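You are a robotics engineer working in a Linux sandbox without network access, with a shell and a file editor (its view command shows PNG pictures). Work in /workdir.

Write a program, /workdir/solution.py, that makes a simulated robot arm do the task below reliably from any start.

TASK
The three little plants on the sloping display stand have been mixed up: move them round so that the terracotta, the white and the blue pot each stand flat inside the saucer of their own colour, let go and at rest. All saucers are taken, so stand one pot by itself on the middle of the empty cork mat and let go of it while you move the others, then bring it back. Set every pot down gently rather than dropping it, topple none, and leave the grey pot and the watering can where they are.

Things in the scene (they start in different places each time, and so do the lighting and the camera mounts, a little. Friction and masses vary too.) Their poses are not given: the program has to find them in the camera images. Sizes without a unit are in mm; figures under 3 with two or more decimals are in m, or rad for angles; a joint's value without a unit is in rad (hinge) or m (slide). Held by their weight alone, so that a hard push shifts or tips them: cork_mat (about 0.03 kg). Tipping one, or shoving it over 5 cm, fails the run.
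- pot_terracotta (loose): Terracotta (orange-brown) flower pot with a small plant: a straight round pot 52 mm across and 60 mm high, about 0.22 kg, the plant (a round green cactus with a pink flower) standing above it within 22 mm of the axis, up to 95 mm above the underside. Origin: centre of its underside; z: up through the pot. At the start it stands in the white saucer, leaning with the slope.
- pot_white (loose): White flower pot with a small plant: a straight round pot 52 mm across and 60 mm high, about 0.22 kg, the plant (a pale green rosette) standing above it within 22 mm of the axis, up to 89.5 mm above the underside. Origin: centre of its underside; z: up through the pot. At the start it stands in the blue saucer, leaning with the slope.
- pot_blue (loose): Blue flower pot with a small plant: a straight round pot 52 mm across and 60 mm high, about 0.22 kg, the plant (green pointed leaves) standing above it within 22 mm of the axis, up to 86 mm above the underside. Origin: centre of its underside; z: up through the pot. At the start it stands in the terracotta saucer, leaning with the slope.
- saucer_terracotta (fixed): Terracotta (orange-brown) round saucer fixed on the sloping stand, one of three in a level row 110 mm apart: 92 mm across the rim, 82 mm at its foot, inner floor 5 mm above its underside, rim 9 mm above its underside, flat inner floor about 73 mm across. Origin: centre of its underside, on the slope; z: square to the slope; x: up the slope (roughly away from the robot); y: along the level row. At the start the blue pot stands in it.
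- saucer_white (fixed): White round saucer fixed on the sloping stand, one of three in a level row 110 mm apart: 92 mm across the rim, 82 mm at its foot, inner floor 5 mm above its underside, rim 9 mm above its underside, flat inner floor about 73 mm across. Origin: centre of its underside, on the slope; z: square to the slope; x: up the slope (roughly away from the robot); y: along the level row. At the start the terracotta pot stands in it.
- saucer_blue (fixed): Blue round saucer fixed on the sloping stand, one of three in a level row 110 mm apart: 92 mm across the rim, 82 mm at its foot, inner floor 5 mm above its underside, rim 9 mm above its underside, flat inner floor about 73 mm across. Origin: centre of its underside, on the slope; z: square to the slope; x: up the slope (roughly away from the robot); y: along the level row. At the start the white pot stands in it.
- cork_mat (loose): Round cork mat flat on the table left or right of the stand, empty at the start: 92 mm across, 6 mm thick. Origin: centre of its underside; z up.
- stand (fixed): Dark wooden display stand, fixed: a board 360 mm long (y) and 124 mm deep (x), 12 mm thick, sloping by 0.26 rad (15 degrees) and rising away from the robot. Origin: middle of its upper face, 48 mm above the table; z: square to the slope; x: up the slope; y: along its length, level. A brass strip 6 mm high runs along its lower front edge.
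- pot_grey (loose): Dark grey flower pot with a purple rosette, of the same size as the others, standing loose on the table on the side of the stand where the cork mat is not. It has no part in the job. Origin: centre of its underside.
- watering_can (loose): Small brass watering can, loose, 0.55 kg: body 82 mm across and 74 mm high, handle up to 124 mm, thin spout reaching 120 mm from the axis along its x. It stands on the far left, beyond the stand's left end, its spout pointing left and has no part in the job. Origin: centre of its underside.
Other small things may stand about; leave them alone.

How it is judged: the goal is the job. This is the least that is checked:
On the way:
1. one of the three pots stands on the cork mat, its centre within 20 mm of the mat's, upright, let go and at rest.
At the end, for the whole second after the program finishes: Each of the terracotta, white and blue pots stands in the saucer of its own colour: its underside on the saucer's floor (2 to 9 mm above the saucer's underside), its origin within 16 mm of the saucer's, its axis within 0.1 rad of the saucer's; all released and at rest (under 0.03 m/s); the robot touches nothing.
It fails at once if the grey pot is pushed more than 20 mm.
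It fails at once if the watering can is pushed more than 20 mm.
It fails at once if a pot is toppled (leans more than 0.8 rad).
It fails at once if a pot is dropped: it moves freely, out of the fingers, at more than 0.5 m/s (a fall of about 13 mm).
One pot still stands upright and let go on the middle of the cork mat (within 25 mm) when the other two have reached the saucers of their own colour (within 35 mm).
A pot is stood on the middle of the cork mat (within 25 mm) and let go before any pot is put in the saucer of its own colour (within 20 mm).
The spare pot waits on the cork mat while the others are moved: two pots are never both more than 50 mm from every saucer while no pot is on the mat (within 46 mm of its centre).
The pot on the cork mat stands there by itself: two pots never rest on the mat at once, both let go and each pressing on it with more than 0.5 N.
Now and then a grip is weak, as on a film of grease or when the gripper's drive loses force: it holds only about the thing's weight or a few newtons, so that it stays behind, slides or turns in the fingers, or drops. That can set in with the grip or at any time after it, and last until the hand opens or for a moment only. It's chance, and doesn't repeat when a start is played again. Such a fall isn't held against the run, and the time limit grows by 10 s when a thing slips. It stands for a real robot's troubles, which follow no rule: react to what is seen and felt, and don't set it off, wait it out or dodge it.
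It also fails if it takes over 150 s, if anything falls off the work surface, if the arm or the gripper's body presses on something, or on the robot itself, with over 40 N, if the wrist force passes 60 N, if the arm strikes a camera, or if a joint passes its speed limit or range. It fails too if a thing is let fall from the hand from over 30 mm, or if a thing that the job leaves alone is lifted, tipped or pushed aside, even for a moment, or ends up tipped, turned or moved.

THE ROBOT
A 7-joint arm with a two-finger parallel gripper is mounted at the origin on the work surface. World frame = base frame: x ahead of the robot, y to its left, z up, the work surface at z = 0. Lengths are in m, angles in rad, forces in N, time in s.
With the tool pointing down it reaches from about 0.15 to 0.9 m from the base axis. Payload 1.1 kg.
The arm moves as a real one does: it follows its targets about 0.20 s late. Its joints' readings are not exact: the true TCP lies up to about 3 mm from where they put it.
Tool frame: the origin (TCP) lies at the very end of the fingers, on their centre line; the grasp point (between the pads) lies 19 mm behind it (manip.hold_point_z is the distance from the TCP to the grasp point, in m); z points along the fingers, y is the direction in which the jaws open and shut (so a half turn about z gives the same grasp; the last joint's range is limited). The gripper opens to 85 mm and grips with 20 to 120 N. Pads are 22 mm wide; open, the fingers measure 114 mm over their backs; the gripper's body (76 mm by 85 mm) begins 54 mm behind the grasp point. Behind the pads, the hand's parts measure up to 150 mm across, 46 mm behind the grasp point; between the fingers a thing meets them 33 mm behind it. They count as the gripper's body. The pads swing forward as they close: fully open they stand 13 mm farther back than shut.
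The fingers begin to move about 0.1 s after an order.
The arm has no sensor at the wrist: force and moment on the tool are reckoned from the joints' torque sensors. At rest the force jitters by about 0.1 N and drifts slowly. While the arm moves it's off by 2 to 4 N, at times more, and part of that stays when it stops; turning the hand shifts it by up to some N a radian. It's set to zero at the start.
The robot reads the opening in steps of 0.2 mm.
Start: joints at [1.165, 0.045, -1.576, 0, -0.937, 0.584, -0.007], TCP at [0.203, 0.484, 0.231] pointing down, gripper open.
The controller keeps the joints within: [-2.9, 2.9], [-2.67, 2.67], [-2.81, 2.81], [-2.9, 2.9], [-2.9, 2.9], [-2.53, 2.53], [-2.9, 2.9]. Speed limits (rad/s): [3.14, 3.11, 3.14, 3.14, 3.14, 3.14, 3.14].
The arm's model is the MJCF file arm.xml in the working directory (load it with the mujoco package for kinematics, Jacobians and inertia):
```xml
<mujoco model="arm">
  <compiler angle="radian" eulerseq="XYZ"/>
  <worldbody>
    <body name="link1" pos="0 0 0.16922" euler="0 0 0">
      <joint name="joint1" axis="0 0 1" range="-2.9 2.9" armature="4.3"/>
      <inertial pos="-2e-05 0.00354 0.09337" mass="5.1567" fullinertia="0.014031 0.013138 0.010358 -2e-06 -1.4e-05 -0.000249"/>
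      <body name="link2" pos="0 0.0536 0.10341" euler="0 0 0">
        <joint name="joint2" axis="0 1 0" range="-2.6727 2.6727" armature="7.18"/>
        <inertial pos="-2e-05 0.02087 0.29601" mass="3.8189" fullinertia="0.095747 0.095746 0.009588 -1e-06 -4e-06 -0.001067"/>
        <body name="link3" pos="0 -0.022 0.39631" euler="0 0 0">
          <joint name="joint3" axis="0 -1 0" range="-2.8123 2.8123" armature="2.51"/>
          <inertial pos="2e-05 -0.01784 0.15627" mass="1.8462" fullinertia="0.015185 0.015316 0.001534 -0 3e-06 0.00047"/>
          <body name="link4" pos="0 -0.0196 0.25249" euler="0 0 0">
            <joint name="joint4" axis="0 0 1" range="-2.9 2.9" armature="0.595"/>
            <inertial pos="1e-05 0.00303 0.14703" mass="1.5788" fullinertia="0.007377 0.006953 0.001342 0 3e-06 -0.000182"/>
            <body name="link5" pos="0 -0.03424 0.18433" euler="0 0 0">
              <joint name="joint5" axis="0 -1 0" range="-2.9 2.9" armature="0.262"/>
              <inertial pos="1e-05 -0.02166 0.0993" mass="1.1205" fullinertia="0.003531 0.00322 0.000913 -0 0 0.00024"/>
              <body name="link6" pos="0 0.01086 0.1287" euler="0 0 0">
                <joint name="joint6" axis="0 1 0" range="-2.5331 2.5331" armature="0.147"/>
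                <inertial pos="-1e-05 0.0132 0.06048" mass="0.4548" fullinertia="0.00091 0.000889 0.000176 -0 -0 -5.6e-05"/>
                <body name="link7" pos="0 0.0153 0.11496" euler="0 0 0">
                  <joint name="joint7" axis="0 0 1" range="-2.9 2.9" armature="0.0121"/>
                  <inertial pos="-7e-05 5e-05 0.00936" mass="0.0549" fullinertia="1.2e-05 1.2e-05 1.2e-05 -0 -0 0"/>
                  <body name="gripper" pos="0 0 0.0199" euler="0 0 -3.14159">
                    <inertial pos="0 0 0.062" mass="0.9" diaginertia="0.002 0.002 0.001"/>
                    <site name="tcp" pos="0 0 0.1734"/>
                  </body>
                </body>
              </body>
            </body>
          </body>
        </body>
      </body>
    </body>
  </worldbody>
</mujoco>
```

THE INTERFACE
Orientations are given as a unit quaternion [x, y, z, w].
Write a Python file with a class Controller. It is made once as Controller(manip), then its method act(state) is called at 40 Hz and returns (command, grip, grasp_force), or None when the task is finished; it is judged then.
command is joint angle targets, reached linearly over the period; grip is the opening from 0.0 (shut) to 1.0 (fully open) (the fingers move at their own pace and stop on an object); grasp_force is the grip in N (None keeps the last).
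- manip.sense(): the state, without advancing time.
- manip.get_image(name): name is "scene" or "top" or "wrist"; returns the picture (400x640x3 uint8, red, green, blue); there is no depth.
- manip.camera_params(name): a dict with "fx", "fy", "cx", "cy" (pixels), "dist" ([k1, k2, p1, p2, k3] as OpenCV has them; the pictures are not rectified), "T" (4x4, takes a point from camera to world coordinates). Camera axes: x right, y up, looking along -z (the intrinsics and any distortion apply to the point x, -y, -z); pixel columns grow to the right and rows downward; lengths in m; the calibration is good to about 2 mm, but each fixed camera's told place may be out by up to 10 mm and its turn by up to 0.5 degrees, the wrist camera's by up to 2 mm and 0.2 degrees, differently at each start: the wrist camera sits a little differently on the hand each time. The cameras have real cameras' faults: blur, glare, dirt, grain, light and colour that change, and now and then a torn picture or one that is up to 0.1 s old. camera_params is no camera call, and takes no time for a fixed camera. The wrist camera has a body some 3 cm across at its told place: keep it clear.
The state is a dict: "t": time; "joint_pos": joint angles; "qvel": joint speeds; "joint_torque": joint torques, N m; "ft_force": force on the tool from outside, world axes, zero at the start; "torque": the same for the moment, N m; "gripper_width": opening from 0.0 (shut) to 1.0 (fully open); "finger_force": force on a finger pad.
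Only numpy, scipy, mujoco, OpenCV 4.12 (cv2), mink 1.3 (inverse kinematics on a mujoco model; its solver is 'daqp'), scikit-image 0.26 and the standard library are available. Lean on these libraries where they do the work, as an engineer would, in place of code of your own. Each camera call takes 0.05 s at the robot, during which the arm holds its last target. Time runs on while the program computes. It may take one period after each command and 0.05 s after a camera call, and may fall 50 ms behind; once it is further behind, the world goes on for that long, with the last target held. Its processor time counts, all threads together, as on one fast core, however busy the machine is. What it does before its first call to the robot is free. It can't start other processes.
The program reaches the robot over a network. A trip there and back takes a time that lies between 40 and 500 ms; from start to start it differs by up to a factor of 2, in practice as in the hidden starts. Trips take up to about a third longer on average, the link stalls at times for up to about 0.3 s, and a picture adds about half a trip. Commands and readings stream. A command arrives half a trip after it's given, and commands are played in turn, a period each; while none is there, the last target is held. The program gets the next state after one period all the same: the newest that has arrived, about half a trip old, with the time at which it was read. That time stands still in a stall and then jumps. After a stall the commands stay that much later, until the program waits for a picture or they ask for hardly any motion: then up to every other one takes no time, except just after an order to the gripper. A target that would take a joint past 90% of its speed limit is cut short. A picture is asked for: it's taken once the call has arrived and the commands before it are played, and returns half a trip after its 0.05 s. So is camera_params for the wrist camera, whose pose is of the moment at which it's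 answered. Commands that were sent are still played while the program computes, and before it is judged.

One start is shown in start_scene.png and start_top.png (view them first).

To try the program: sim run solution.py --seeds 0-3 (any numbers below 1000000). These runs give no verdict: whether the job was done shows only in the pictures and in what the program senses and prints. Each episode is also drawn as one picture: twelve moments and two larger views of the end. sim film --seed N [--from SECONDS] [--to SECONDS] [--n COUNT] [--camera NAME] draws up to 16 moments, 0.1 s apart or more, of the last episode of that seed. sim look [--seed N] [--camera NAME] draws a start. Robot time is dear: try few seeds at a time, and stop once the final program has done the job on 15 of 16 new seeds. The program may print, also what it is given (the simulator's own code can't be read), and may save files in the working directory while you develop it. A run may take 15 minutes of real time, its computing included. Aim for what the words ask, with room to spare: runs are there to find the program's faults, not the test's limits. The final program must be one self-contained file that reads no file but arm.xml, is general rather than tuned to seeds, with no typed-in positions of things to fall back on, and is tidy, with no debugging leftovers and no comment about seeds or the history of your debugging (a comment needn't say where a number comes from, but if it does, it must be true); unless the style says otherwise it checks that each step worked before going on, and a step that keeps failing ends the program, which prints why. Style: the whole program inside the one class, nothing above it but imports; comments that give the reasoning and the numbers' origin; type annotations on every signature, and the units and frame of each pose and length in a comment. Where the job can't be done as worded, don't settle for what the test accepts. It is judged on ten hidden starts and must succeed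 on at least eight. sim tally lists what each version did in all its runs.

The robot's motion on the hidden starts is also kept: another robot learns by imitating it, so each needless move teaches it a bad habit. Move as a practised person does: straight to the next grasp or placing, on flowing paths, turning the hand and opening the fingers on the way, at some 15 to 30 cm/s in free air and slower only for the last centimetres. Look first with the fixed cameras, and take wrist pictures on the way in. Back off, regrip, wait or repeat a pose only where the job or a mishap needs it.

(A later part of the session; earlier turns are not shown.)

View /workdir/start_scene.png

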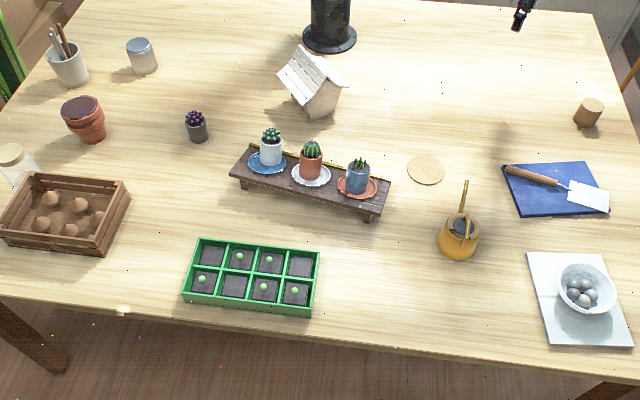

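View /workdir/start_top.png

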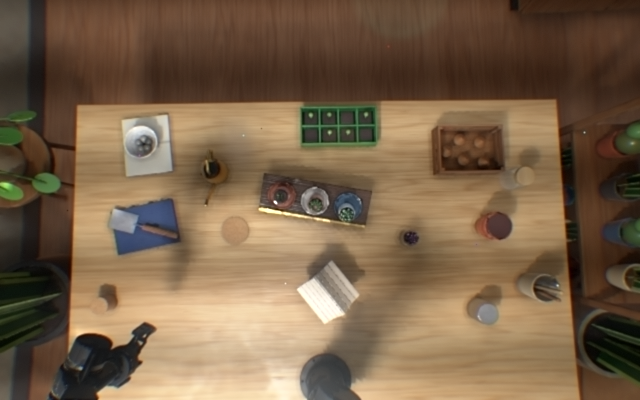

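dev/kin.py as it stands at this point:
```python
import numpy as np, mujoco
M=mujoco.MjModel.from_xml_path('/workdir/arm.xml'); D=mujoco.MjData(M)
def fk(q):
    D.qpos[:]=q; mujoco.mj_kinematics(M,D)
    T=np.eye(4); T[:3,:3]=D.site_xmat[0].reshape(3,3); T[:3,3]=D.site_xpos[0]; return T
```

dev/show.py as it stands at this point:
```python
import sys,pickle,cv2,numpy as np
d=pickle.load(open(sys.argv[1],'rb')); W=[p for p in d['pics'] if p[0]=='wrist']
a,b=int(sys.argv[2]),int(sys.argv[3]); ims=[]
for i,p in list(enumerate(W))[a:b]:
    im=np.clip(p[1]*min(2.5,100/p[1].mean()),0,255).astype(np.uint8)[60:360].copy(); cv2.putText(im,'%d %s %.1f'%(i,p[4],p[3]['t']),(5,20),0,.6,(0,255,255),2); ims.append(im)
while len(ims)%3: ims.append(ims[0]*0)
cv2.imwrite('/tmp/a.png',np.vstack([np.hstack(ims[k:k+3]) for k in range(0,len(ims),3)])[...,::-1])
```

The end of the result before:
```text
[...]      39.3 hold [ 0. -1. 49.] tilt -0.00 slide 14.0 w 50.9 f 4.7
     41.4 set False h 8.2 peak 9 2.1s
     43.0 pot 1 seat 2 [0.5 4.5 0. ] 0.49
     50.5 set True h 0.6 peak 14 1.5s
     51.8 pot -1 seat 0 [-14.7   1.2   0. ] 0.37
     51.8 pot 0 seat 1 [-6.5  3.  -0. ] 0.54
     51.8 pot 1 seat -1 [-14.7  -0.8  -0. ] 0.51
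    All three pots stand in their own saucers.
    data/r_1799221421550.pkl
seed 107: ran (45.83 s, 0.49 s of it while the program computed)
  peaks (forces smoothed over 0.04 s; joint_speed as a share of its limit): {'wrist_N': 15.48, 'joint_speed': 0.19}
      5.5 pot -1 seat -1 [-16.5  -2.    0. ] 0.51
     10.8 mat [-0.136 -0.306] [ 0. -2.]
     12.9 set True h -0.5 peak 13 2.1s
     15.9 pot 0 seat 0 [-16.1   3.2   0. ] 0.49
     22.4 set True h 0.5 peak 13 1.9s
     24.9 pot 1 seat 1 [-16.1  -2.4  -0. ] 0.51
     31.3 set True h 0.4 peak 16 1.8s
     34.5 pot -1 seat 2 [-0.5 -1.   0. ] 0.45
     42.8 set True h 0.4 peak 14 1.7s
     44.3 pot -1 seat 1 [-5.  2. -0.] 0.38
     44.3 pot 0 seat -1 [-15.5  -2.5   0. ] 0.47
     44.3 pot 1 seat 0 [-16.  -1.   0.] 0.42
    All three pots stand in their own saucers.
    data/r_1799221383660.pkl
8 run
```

```bash
cd /workdir; cat > dev/tr.py <<'E'
import pickle,sys; sys.path.insert(0,'dev'); from kin import *
np.set_printoptions(precision=1,suppress=True)
d=pickle.load(open(sys.argv[1],'rb')); a,b,k=map(float,sys.argv[2:5])
for i,(st,q,g,tag) in enumerate(d['log']):
    if a<st['t']<b and i%k==0: print(tag,'%.2f'%st['t'],fk(q)[:3,3]*1e3,fk(st['joint_pos'])[:3,3]*1e3,'%.1f %.1f'%(st['gripper_width']*85,st['finger_force']),st['ft_force'])
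E
python dev/show.py data/r_1799221421550.pkl 12 27; cp /tmp/a.png /tmp/b.png; python dev/show.py data/r_1799221384354.pkl 0 18; python dev/tr.py data/r_1799221421550.pkl 31.2 34.6 3;python dev/tr.py data/r_1799221421550.pkl 37.3 41.6 4; echo; python dev/tr.py data/r_1799221384354.pkl 6.3 14 5;  python dev/tr.py data/r_1799221384354.pkl 27 30 4
```

View /tmp/a.png

View /tmp/b.png

```text
grasp 31.22 [512.4 308.5  41. ] [512.4 308.6  42.9] 84.9 0.0 [ 1.4 -1.2  0.9]
grasp 31.29 [512.4 308.5  41. ] [512.5 308.7  42.1] 80.5 0.0 [ 1.7 -1.6  0.3]
grasp 31.38 [512.4 308.5  41. ] [512.6 308.7  41.8] 69.4 0.0 [ 1.8 -2.1  0.3]
grasp 31.44 [512.4 308.5  41. ] [512.6 308.7  41.6] 60.1 0.0 [ 2.1 -2.1  0.5]
lift 31.88 [512.4 308.5  41.1] [512.8 309.   41.5] 50.6 22.0 [ 1.5 -1.3  3.7]
lift 31.98 [512.4 308.5  41.9] [512.8 308.9  41.4] 50.6 22.0 [ 1.5 -1.2  3.8]
lift 32.04 [512.4 308.5  44.7] [512.8 308.9  41.3] 50.6 22.1 [ 1.3 -1.1  3.9]
lift 32.12 [512.4 308.5  49.3] [512.7 308.9  41.3] 50.6 22.1 [ 1.3 -1.1  4.1]
lift 32.20 [512.4 308.5  53.5] [512.7 308.9  41.3] 50.6 22.1 [ 1.3 -1.2  3.9]
lift 32.27 [512.4 308.5  55.5] [512.7 308.9  41.3] 50.6 22.1 [ 1.1 -1.2  3.9]
lift 32.36 [512.4 308.5  56. ] [512.7 308.9  41.3] 50.6 21.9 [ 1.9 -1.2  0.8]
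set 33.19 [512.4 308.5  56. ] [512.2 308.6  55.8] 50.2 21.1 [ 2.  -2.3 -0.7]
set 33.27 [512.5 308.4  56.4] [512.2 308.6  55.9] 50.2 21.1 [ 1.8 -2.5 -1. ]
set 33.36 [512.8 308.3  57.8] [512.3 308.6  55.9] 50.2 21.1 [ 1.7 -2.3 -0.8]
set 33.42 [513.4 308.   60.1] [512.3 308.6  56. ] 50.2 21.1 [ 1.7 -2.4 -1. ]
set 33.49 [514.  307.7  62.4] [512.3 308.6  56. ] 50.0 21.1 [ 1.5 -2.4 -0.7]
set 33.57 [514.3 307.5  63.6] [512.3 308.6  56.3] 50.0 21.1 [ 1.6 -2.  -1.2]
set 33.65 [514.4 307.5  64. ] [512.3 308.7  57.3] 50.0 21.1 [ 1.7 -1.8 -1.3]
set 33.72 [514.4 307.5  64. ] [512.5 308.7  58.8] 49.9 21.0 [ 2.7 -2.4  0. ]
set 33.81 [514.4 307.5  64. ] [513.  309.   61.2] 49.3 21.0 [ 2.2 -1.1  0.8]
set 33.88 [514.4 307.5  62.2] [513.8 309.3  63.4] 47.6 19.6 [-0.2 -4.8 16.5]
set 33.95 [514.4 307.5  62.2] [515.7 310.1  66.4] 38.4 1.8 [ 0.1 -2.3  5. ]
set 34.01 [514.4 307.5  62.2] [516.3 310.3  67.2] 29.2 6.9 [ 1.1 -1.4 14.9]
set 34.11 [514.4 307.5  62.2] [516.8 310.7  67.9] 17.1 5.9 [ 0.9  1.8 12.6]
set 34.17 [514.4 307.5  62.2] [516.6 310.5  67.6] 26.6 0.0 [ 0.8 -0.1  1.1]
set 34.25 [514.4 307.5  62.2] [516.7 310.5  67.6] 37.7 0.0 [ 1.3 -0.1  1.8]
set 34.33 [514.4 307.5  62.2] [516.7 310.2  67.6] 49.0 0.0 [1.9 0.2 1.9]
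hover 34.41 [514.4 307.5  62.3] [516.1 309.5  66.8] 61.1 0.0 [ 1.6 -0.8  0.8]
hover 34.44 [514.4 307.5  63.4] [515.8 309.1  66.2] 65.9 0.0 [ 2.  -0.7  1.1]
hover 34.55 [514.4 307.5  68.6] [514.8 308.2  64.4] 80.5 0.0 [ 2.  -0.6  2. ]
grasp 37.32 [510.9 311.   41. ] [510.8 310.9  42.7] 82.6 0.0 [ 2.1 -1.2  1.5]
grasp 37.45 [510.9 311.   41. ] [511.1 311.   41.8] 64.8 0.0 [ 1.8 -2.1  1.6]
grasp 37.54 [510.9 311.   41. ] [511.2 311.   41.6] 51.4 0.7 [ 2.1 -3.5  2.8]
lift 37.97 [510.9 311.   41.5] [511.3 311.1  41.2] 50.9 4.7 [ 1.3 -1.8  1.5]
lift 38.09 [510.9 311.   44.7] [511.2 311.1  41.1] 50.9 4.6 [ 2.  -2.1  1.8]
lift 38.16 [510.9 311.   50.9] [511.1 311.1  41.1] 50.9 4.6 [ 1.5 -2.4  2.1]
lift 38.27 [510.9 311.   55.1] [511.1 311.1  41.1] 50.9 4.6 [ 1.6 -2.4  2. ]
lift 38.38 [510.9 311.   56. ] [511.1 311.1  41.1] 50.9 4.6 [ 1.6 -2.4  2.1]
set 39.34 [510.9 311.   56.1] [510.8 310.9  55.9] 50.9 4.7 [ 2.7 -2.   0.9]
set 39.44 [510.9 310.8  57.2] [510.9 310.9  55.9] 50.9 4.7 [ 2.7 -2.   0.9]
set 39.54 [510.9 310.4  60. ] [510.9 310.9  56. ] 50.9 4.7 [ 2.5 -2.2  0.8]
set 39.63 [510.9 310.1  62.3] [510.9 310.9  56.1] 50.9 4.7 [ 2.6 -2.6  1.1]
set 39.73 [510.9 310.   63. ] [510.8 310.9  56.6] 50.9 4.7 [ 2.3 -2.8  1.6]
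set 39.83 [510.9 310.   63. ] [510.7 310.8  58.3] 50.7 4.6 [ 2.6 -3.   1.3]
set 39.95 [510.9 310.   62.9] [510.7 310.8  61.2] 50.4 4.6 [ 2.  -3.6 -0.1]
set 40.02 [510.9 310.   62.6] [510.9 310.9  62.7] 49.3 4.6 [ 3.6 -5.5  3.3]
set 40.11 [510.9 310.   62.2] [511.  311.   63.6] 48.6 4.6 [ 2.9 -6.2  2.9]
set 40.24 [510.9 310.   61.7] [511.1 310.8  63.7] 48.4 4.7 [ 2.7 -4.   3.2]
set 40.34 [510.9 310.   61.2] [511.2 310.7  63.7] 48.4 4.7 [ 3.1 -2.5  3.6]
set 40.43 [510.9 310.   60.7] [511.2 310.7  63.7] 48.4 4.7 [ 2.7 -2.6  3.8]
set 40.53 [510.9 310.   60.2] [511.2 310.7  63.7] 48.4 4.7 [ 2.8 -2.2  4.3]
set 40.64 [510.9 310.   59.7] [511.3 310.6  63.7] 48.4 4.7 [ 2.8 -2.1  4.4]
set 40.75 [510.9 310.   59.2] [511.3 310.6  63.7] 48.4 4.8 [ 2.7 -1.7  4.5]
set 40.83 [510.9 310.   58.7] [511.6 310.7  63.6] 48.4 5.1 [ 2.7 -1.5  5.4]
set 40.95 [510.9 310.   63.2] [512.  310.8  63.1] 49.0 5.2 [ 2.8 -2.9  6.1]
set 40.97 [510.9 310.   63.2] [512.  310.7  62.9] 49.2 4.4 [ 2.6 -2.7  5.1]
set 40.97 [510.9 310.   63.2] [512.  310.7  62.9] 49.2 4.4 [ 2.6 -2.7  5.1]
set 41.24 [510.9 310.   63.2] [510.6 309.8  59. ] 50.7 4.7 [ 2.1 -0.1  1.5]
set 41.34 [510.9 310.   63.2] [510.4 309.7  58.4] 50.7 4.7 [ 2.4 -0.   0.8]
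hover 41.44 [510.9 310.   63.2] [510.4 309.7  58.4] 61.3 0.0 [ 1.8 -1.   0.8]
hover 41.55 [510.9 310.   65.4] [510.2 309.6  58.4] 76.3 0.0 [ 2.1 -1.   0.8]

lift 6.53 [578.6 -83.6  82.5] [579.1 -83.8  83.2] 50.7 22.3 [-3.2 -2.7 10.3]
lift 6.66 [578.  -83.6  84.9] [579.1 -83.8  83.2] 50.7 22.3 [-3.  -2.9 10.3]
lift 6.75 [576.1 -83.6  92. ] [579.1 -83.7  83.2] 50.7 22.3 [-3.3 -2.7 10.3]
lift 6.90 [574.9 -83.6  96.6] [579.1 -83.7  83.2] 50.7 22.3 [-3.  -2.8 10.3]
carry 7.02 [574.8 -83.6  97. ] [578.9 -83.7  83.9] 50.6 21.3 [ 2.1 -2.7 -3.3]
carry 7.42 [574.5 -82.3 100.7] [573.5 -82.2  94.6] 50.6 21.3 [ 1.  -3.8 -2.1]
carry 7.56 [573.  -76.  118.6] [574.2 -82.4  95.8] 50.6 21.3 [ 0.7 -3.8 -1.6]
carry 7.67 [570.7 -66.1 147. ] [574.4 -82.4  96.6] 50.6 21.3 [ 1.7 -2.7 -1.7]
carry 7.80 [568.2 -55.7 176.2] [573.1 -81.7 101.5] 50.6 21.3 [-0.7 -4.1 -2.1]
carry 7.92 [564.8 -41.  199.3] [571.8 -76.7 118. ] 50.6 21.3 [ 2.3 -3.9 -2.5]
carry 8.05 [559.  -16.1 207.3] [571.3 -67.5 144.7] 50.6 21.3 [ 1.  -1.  -2.4]
carry 8.13 [552.   14.1 207.8] [570.5 -60.4 163.9] 50.6 21.3 [ 1.7 -2.5 -1.9]
carry 8.30 [544.9  44.5 207.9] [566.7 -41.2 195.1] 50.7 21.3 [ 0.6 -6.4  0.2]
carry 8.43 [537.8  75.  208. ] [561.2 -17.9 205.7] 50.6 21.3 [ 2.1 -4.2 -2. ]
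carry 8.55 [530.7 105.4 208.1] [554.1  10.6 208.5] 50.6 21.3 [ 3.5 -2.1 -2.2]
carry 8.68 [523.9 134.5 206.8] [547.   40.7 210.6] 50.6 21.3 [ 1.6 -4.4 -2.3]
carry 8.77 [518.7 156.8 198.3] [542.1  62.9 212.6] 50.6 20.4 [ 1.9 -5.1 -0.9]
carry 8.92 [514.9 173.2 183.3] [533.6  99.4 213.1] 50.6 24.1 [ 3.3 -1.6 -1.8]
carry 9.03 [511.3 188.6 167.3] [527.6 126.3 211.7] 50.6 24.1 [ 2.2 -3.1 -2. ]
carry 9.18 [507.7 204.1 151.4] [520.7 152.8 203.3] 50.6 24.1 [ 1.8 -2.2 -0.5]
carry 9.28 [504.1 219.6 135.4] [516.6 168.3 193.1] 50.6 24.1 [ 1.6 -3.4  0.8]
carry 9.42 [500.5 235.  119.4] [514.  185.4 175.4] 50.6 24.1 [ 2.9 -3.1 -1.6]
carry 9.55 [496.9 250.5 103.5] [509.2 200.9 155.4] 50.6 24.1 [ 3.  -1.2 -2.1]
carry 9.66 [493.3 265.9  87.5] [506.1 213.8 140.6] 50.6 24.1 [ 2.  -3.5 -1.3]
carry 9.78 [489.7 281.3  71.7] [502.1 230.1 124.2] 50.6 24.1 [ 2.5 -4.9 -1.6]
carry 9.92 [486.8 293.8  58.7] [497.7 246.7 106.6] 50.6 24.1 [ 2.4 -3.6 -2.1]
carry 10.04 [485.7 298.5  53.9] [492.3 261.5  89. ] 50.6 24.1 [ 2.9 -3.1 -2. ]
pre 10.18 [485.6 298.8  53.6] [488.3 277.5  72.3] 50.6 24.1 [ 2.9 -2.7 -2. ]
pre 10.28 [485.6 298.8  53.6] [486.8 288.1  62.7] 50.6 24.1 [ 0.9 -2.1 -1.6]
set 10.42 [485.6 298.8  53.6] [485.5 295.8  55.5] 50.6 24.1 [ 3.9 -2.3 -1.9]
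set 11.57 [485.7 299.3  53. ] [485.6 298.8  53.6] 50.6 24.1 [ 2.7 -3.4 -1.5]
set 11.69 [485.9 301.2  50.4] [485.6 298.8  53.6] 50.6 24.1 [ 2.7 -3.3 -1.3]
set 11.72 [486.1 302.8  48.4] [485.6 298.8  53.6] 50.6 24.1 [ 2.8 -3.4 -1.3]
set 11.94 [486.1 303.   48.1] [487.3 302.3  52.3] 50.6 24.1 [ 3.6 -0.1 -2.6]
set 12.05 [486.1 303.   48.1] [486.2 301.5  50.7] 50.6 24.1 [ 3.9 -1.3 -2.6]
set 12.20 [486.1 303.   47.8] [485.9 302.2  49. ] 50.6 24.1 [ 2.2 -2.8 -2.5]
set 12.32 [486.1 303.   47.2] [485.3 302.9  48.5] 50.6 24.1 [ 3.4 -2.9 -1. ]
set 12.42 [486.1 303.   46.6] [485.8 303.2  48.4] 50.6 24.1 [ 4.  -2.8 -1.7]
set 12.47 [486.1 303.   46. ] [486.1 303.3  48.2] 50.6 24.1 [ 3.6 -3.1 -1.6]
set 12.65 [486.1 303.   45.3] [486.4 303.1  47.6] 50.6 24.1 [ 3.5 -3.2 -2.2]
set 12.82 [486.1 303.   44.7] [486.4 303.1  47.4] 50.6 24.1 [ 3.7 -3.3 -2. ]
set 12.94 [486.1 303.   44.1] [486.5 303.1  47.3] 50.6 24.1 [ 3.9 -3.5 -2.3]
set 13.06 [486.1 303.   43.5] [486.5 303.2  47.1] 50.6 24.1 [ 3.5 -3.4 -2.4]
set 13.18 [486.1 303.   42.8] [486.7 303.3  46.9] 50.6 24.1 [ 3.4 -2.7 -2.4]
set 13.32 [486.1 303.   42.2] [486.7 303.4  46.5] 50.6 24.1 [ 3.3 -2.8 -1.5]
set 13.42 [486.1 303.   45.7] [487.  303.3  45.7] 50.6 24.7 [ 3.1 -4.3  5.2]
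set 13.56 [486.1 303.   45.7] [487.4 303.4  45.5] 50.6 25.4 [ 2.7 -4.9 11.7]
set 13.68 [486.1 303.   45.7] [487.5 303.4  45.5] 50.6 25.9 [ 1.4 -5.7 16.2]
set 13.80 [486.1 303.   45.7] [487.5 303.4  45.4] 50.6 26.3 [ 0.3 -6.  20.2]
hover 13.93 [486.1 303.   45.8] [487.2 303.2  44.9] 59.9 0.0 [ 1.9 -2.8  0.1]
lift 27.39 [577.4 142.4  82.7] [577.7 142.5  83. ] 50.6 22.7 [ 1.  -1.4  1.7]
lift 27.50 [576.7 142.4  85. ] [577.7 142.5  83. ] 50.6 22.7 [ 0.9 -1.2  1.6]
lift 27.59 [575.3 142.4  90.6] [577.7 142.5  82.9] 50.6 22.8 [ 1.8 -1.3  1.7]
lift 27.70 [574.  142.4  95.5] [577.6 142.5  82.8] 50.6 22.9 [ 1.3 -1.4  1.8]
lift 27.80 [573.6 142.4  97. ] [577.6 142.5  82.8] 50.6 22.9 [ 1.2 -1.3  1.8]
carry 28.15 [573.6 142.3  97.1] [573.  140.6  93.1] 50.6 22.1 [ 0.8 -2.8 -2. ]
carry 28.27 [573.9 139.1  99.1] [572.4 140.4  94.5] 50.6 22.1 [-0.4 -2.8 -1.5]
carry 28.37 [575.3 126.9 104.7] [572.8 140.6  95.3] 50.6 22.1 [ 0.7 -3.  -1.8]
carry 28.46 [577.7 105.7 109.8] [573.2 140.9  96.1] 50.6 22.1 [ 1.5 -3.2 -1.3]
carry 28.56 [580.5  81.4 111.4] [573.2 140.7  97.4] 50.6 22.1 [ 1.7 -2.  -1.6]
carry 28.65 [583.1  58.8 109.7] [573.6 136.3 100.4] 50.6 22.1 [ 0.1 -1.8 -1.5]
carry 28.77 [585.1  41.3 104.5] [575.9 122.1 105.7] 50.6 22.1 [ 1.4 -0.8 -2.7]
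carry 28.87 [586.2  31.5  99.3] [579.4 102.9 110.2] 50.6 22.1 [ 1.6 -0.4 -3.4]
carry 28.98 [586.5  28.6  97.5] [583.6  79.  112.9] 50.6 22.1 [ 2.6 -2.6 -0.9]
set 29.06 [586.5  28.4  97.4] [585.1  61.4 112.3] 50.6 22.1 [ 0.5 -2.1 -0.5]
```

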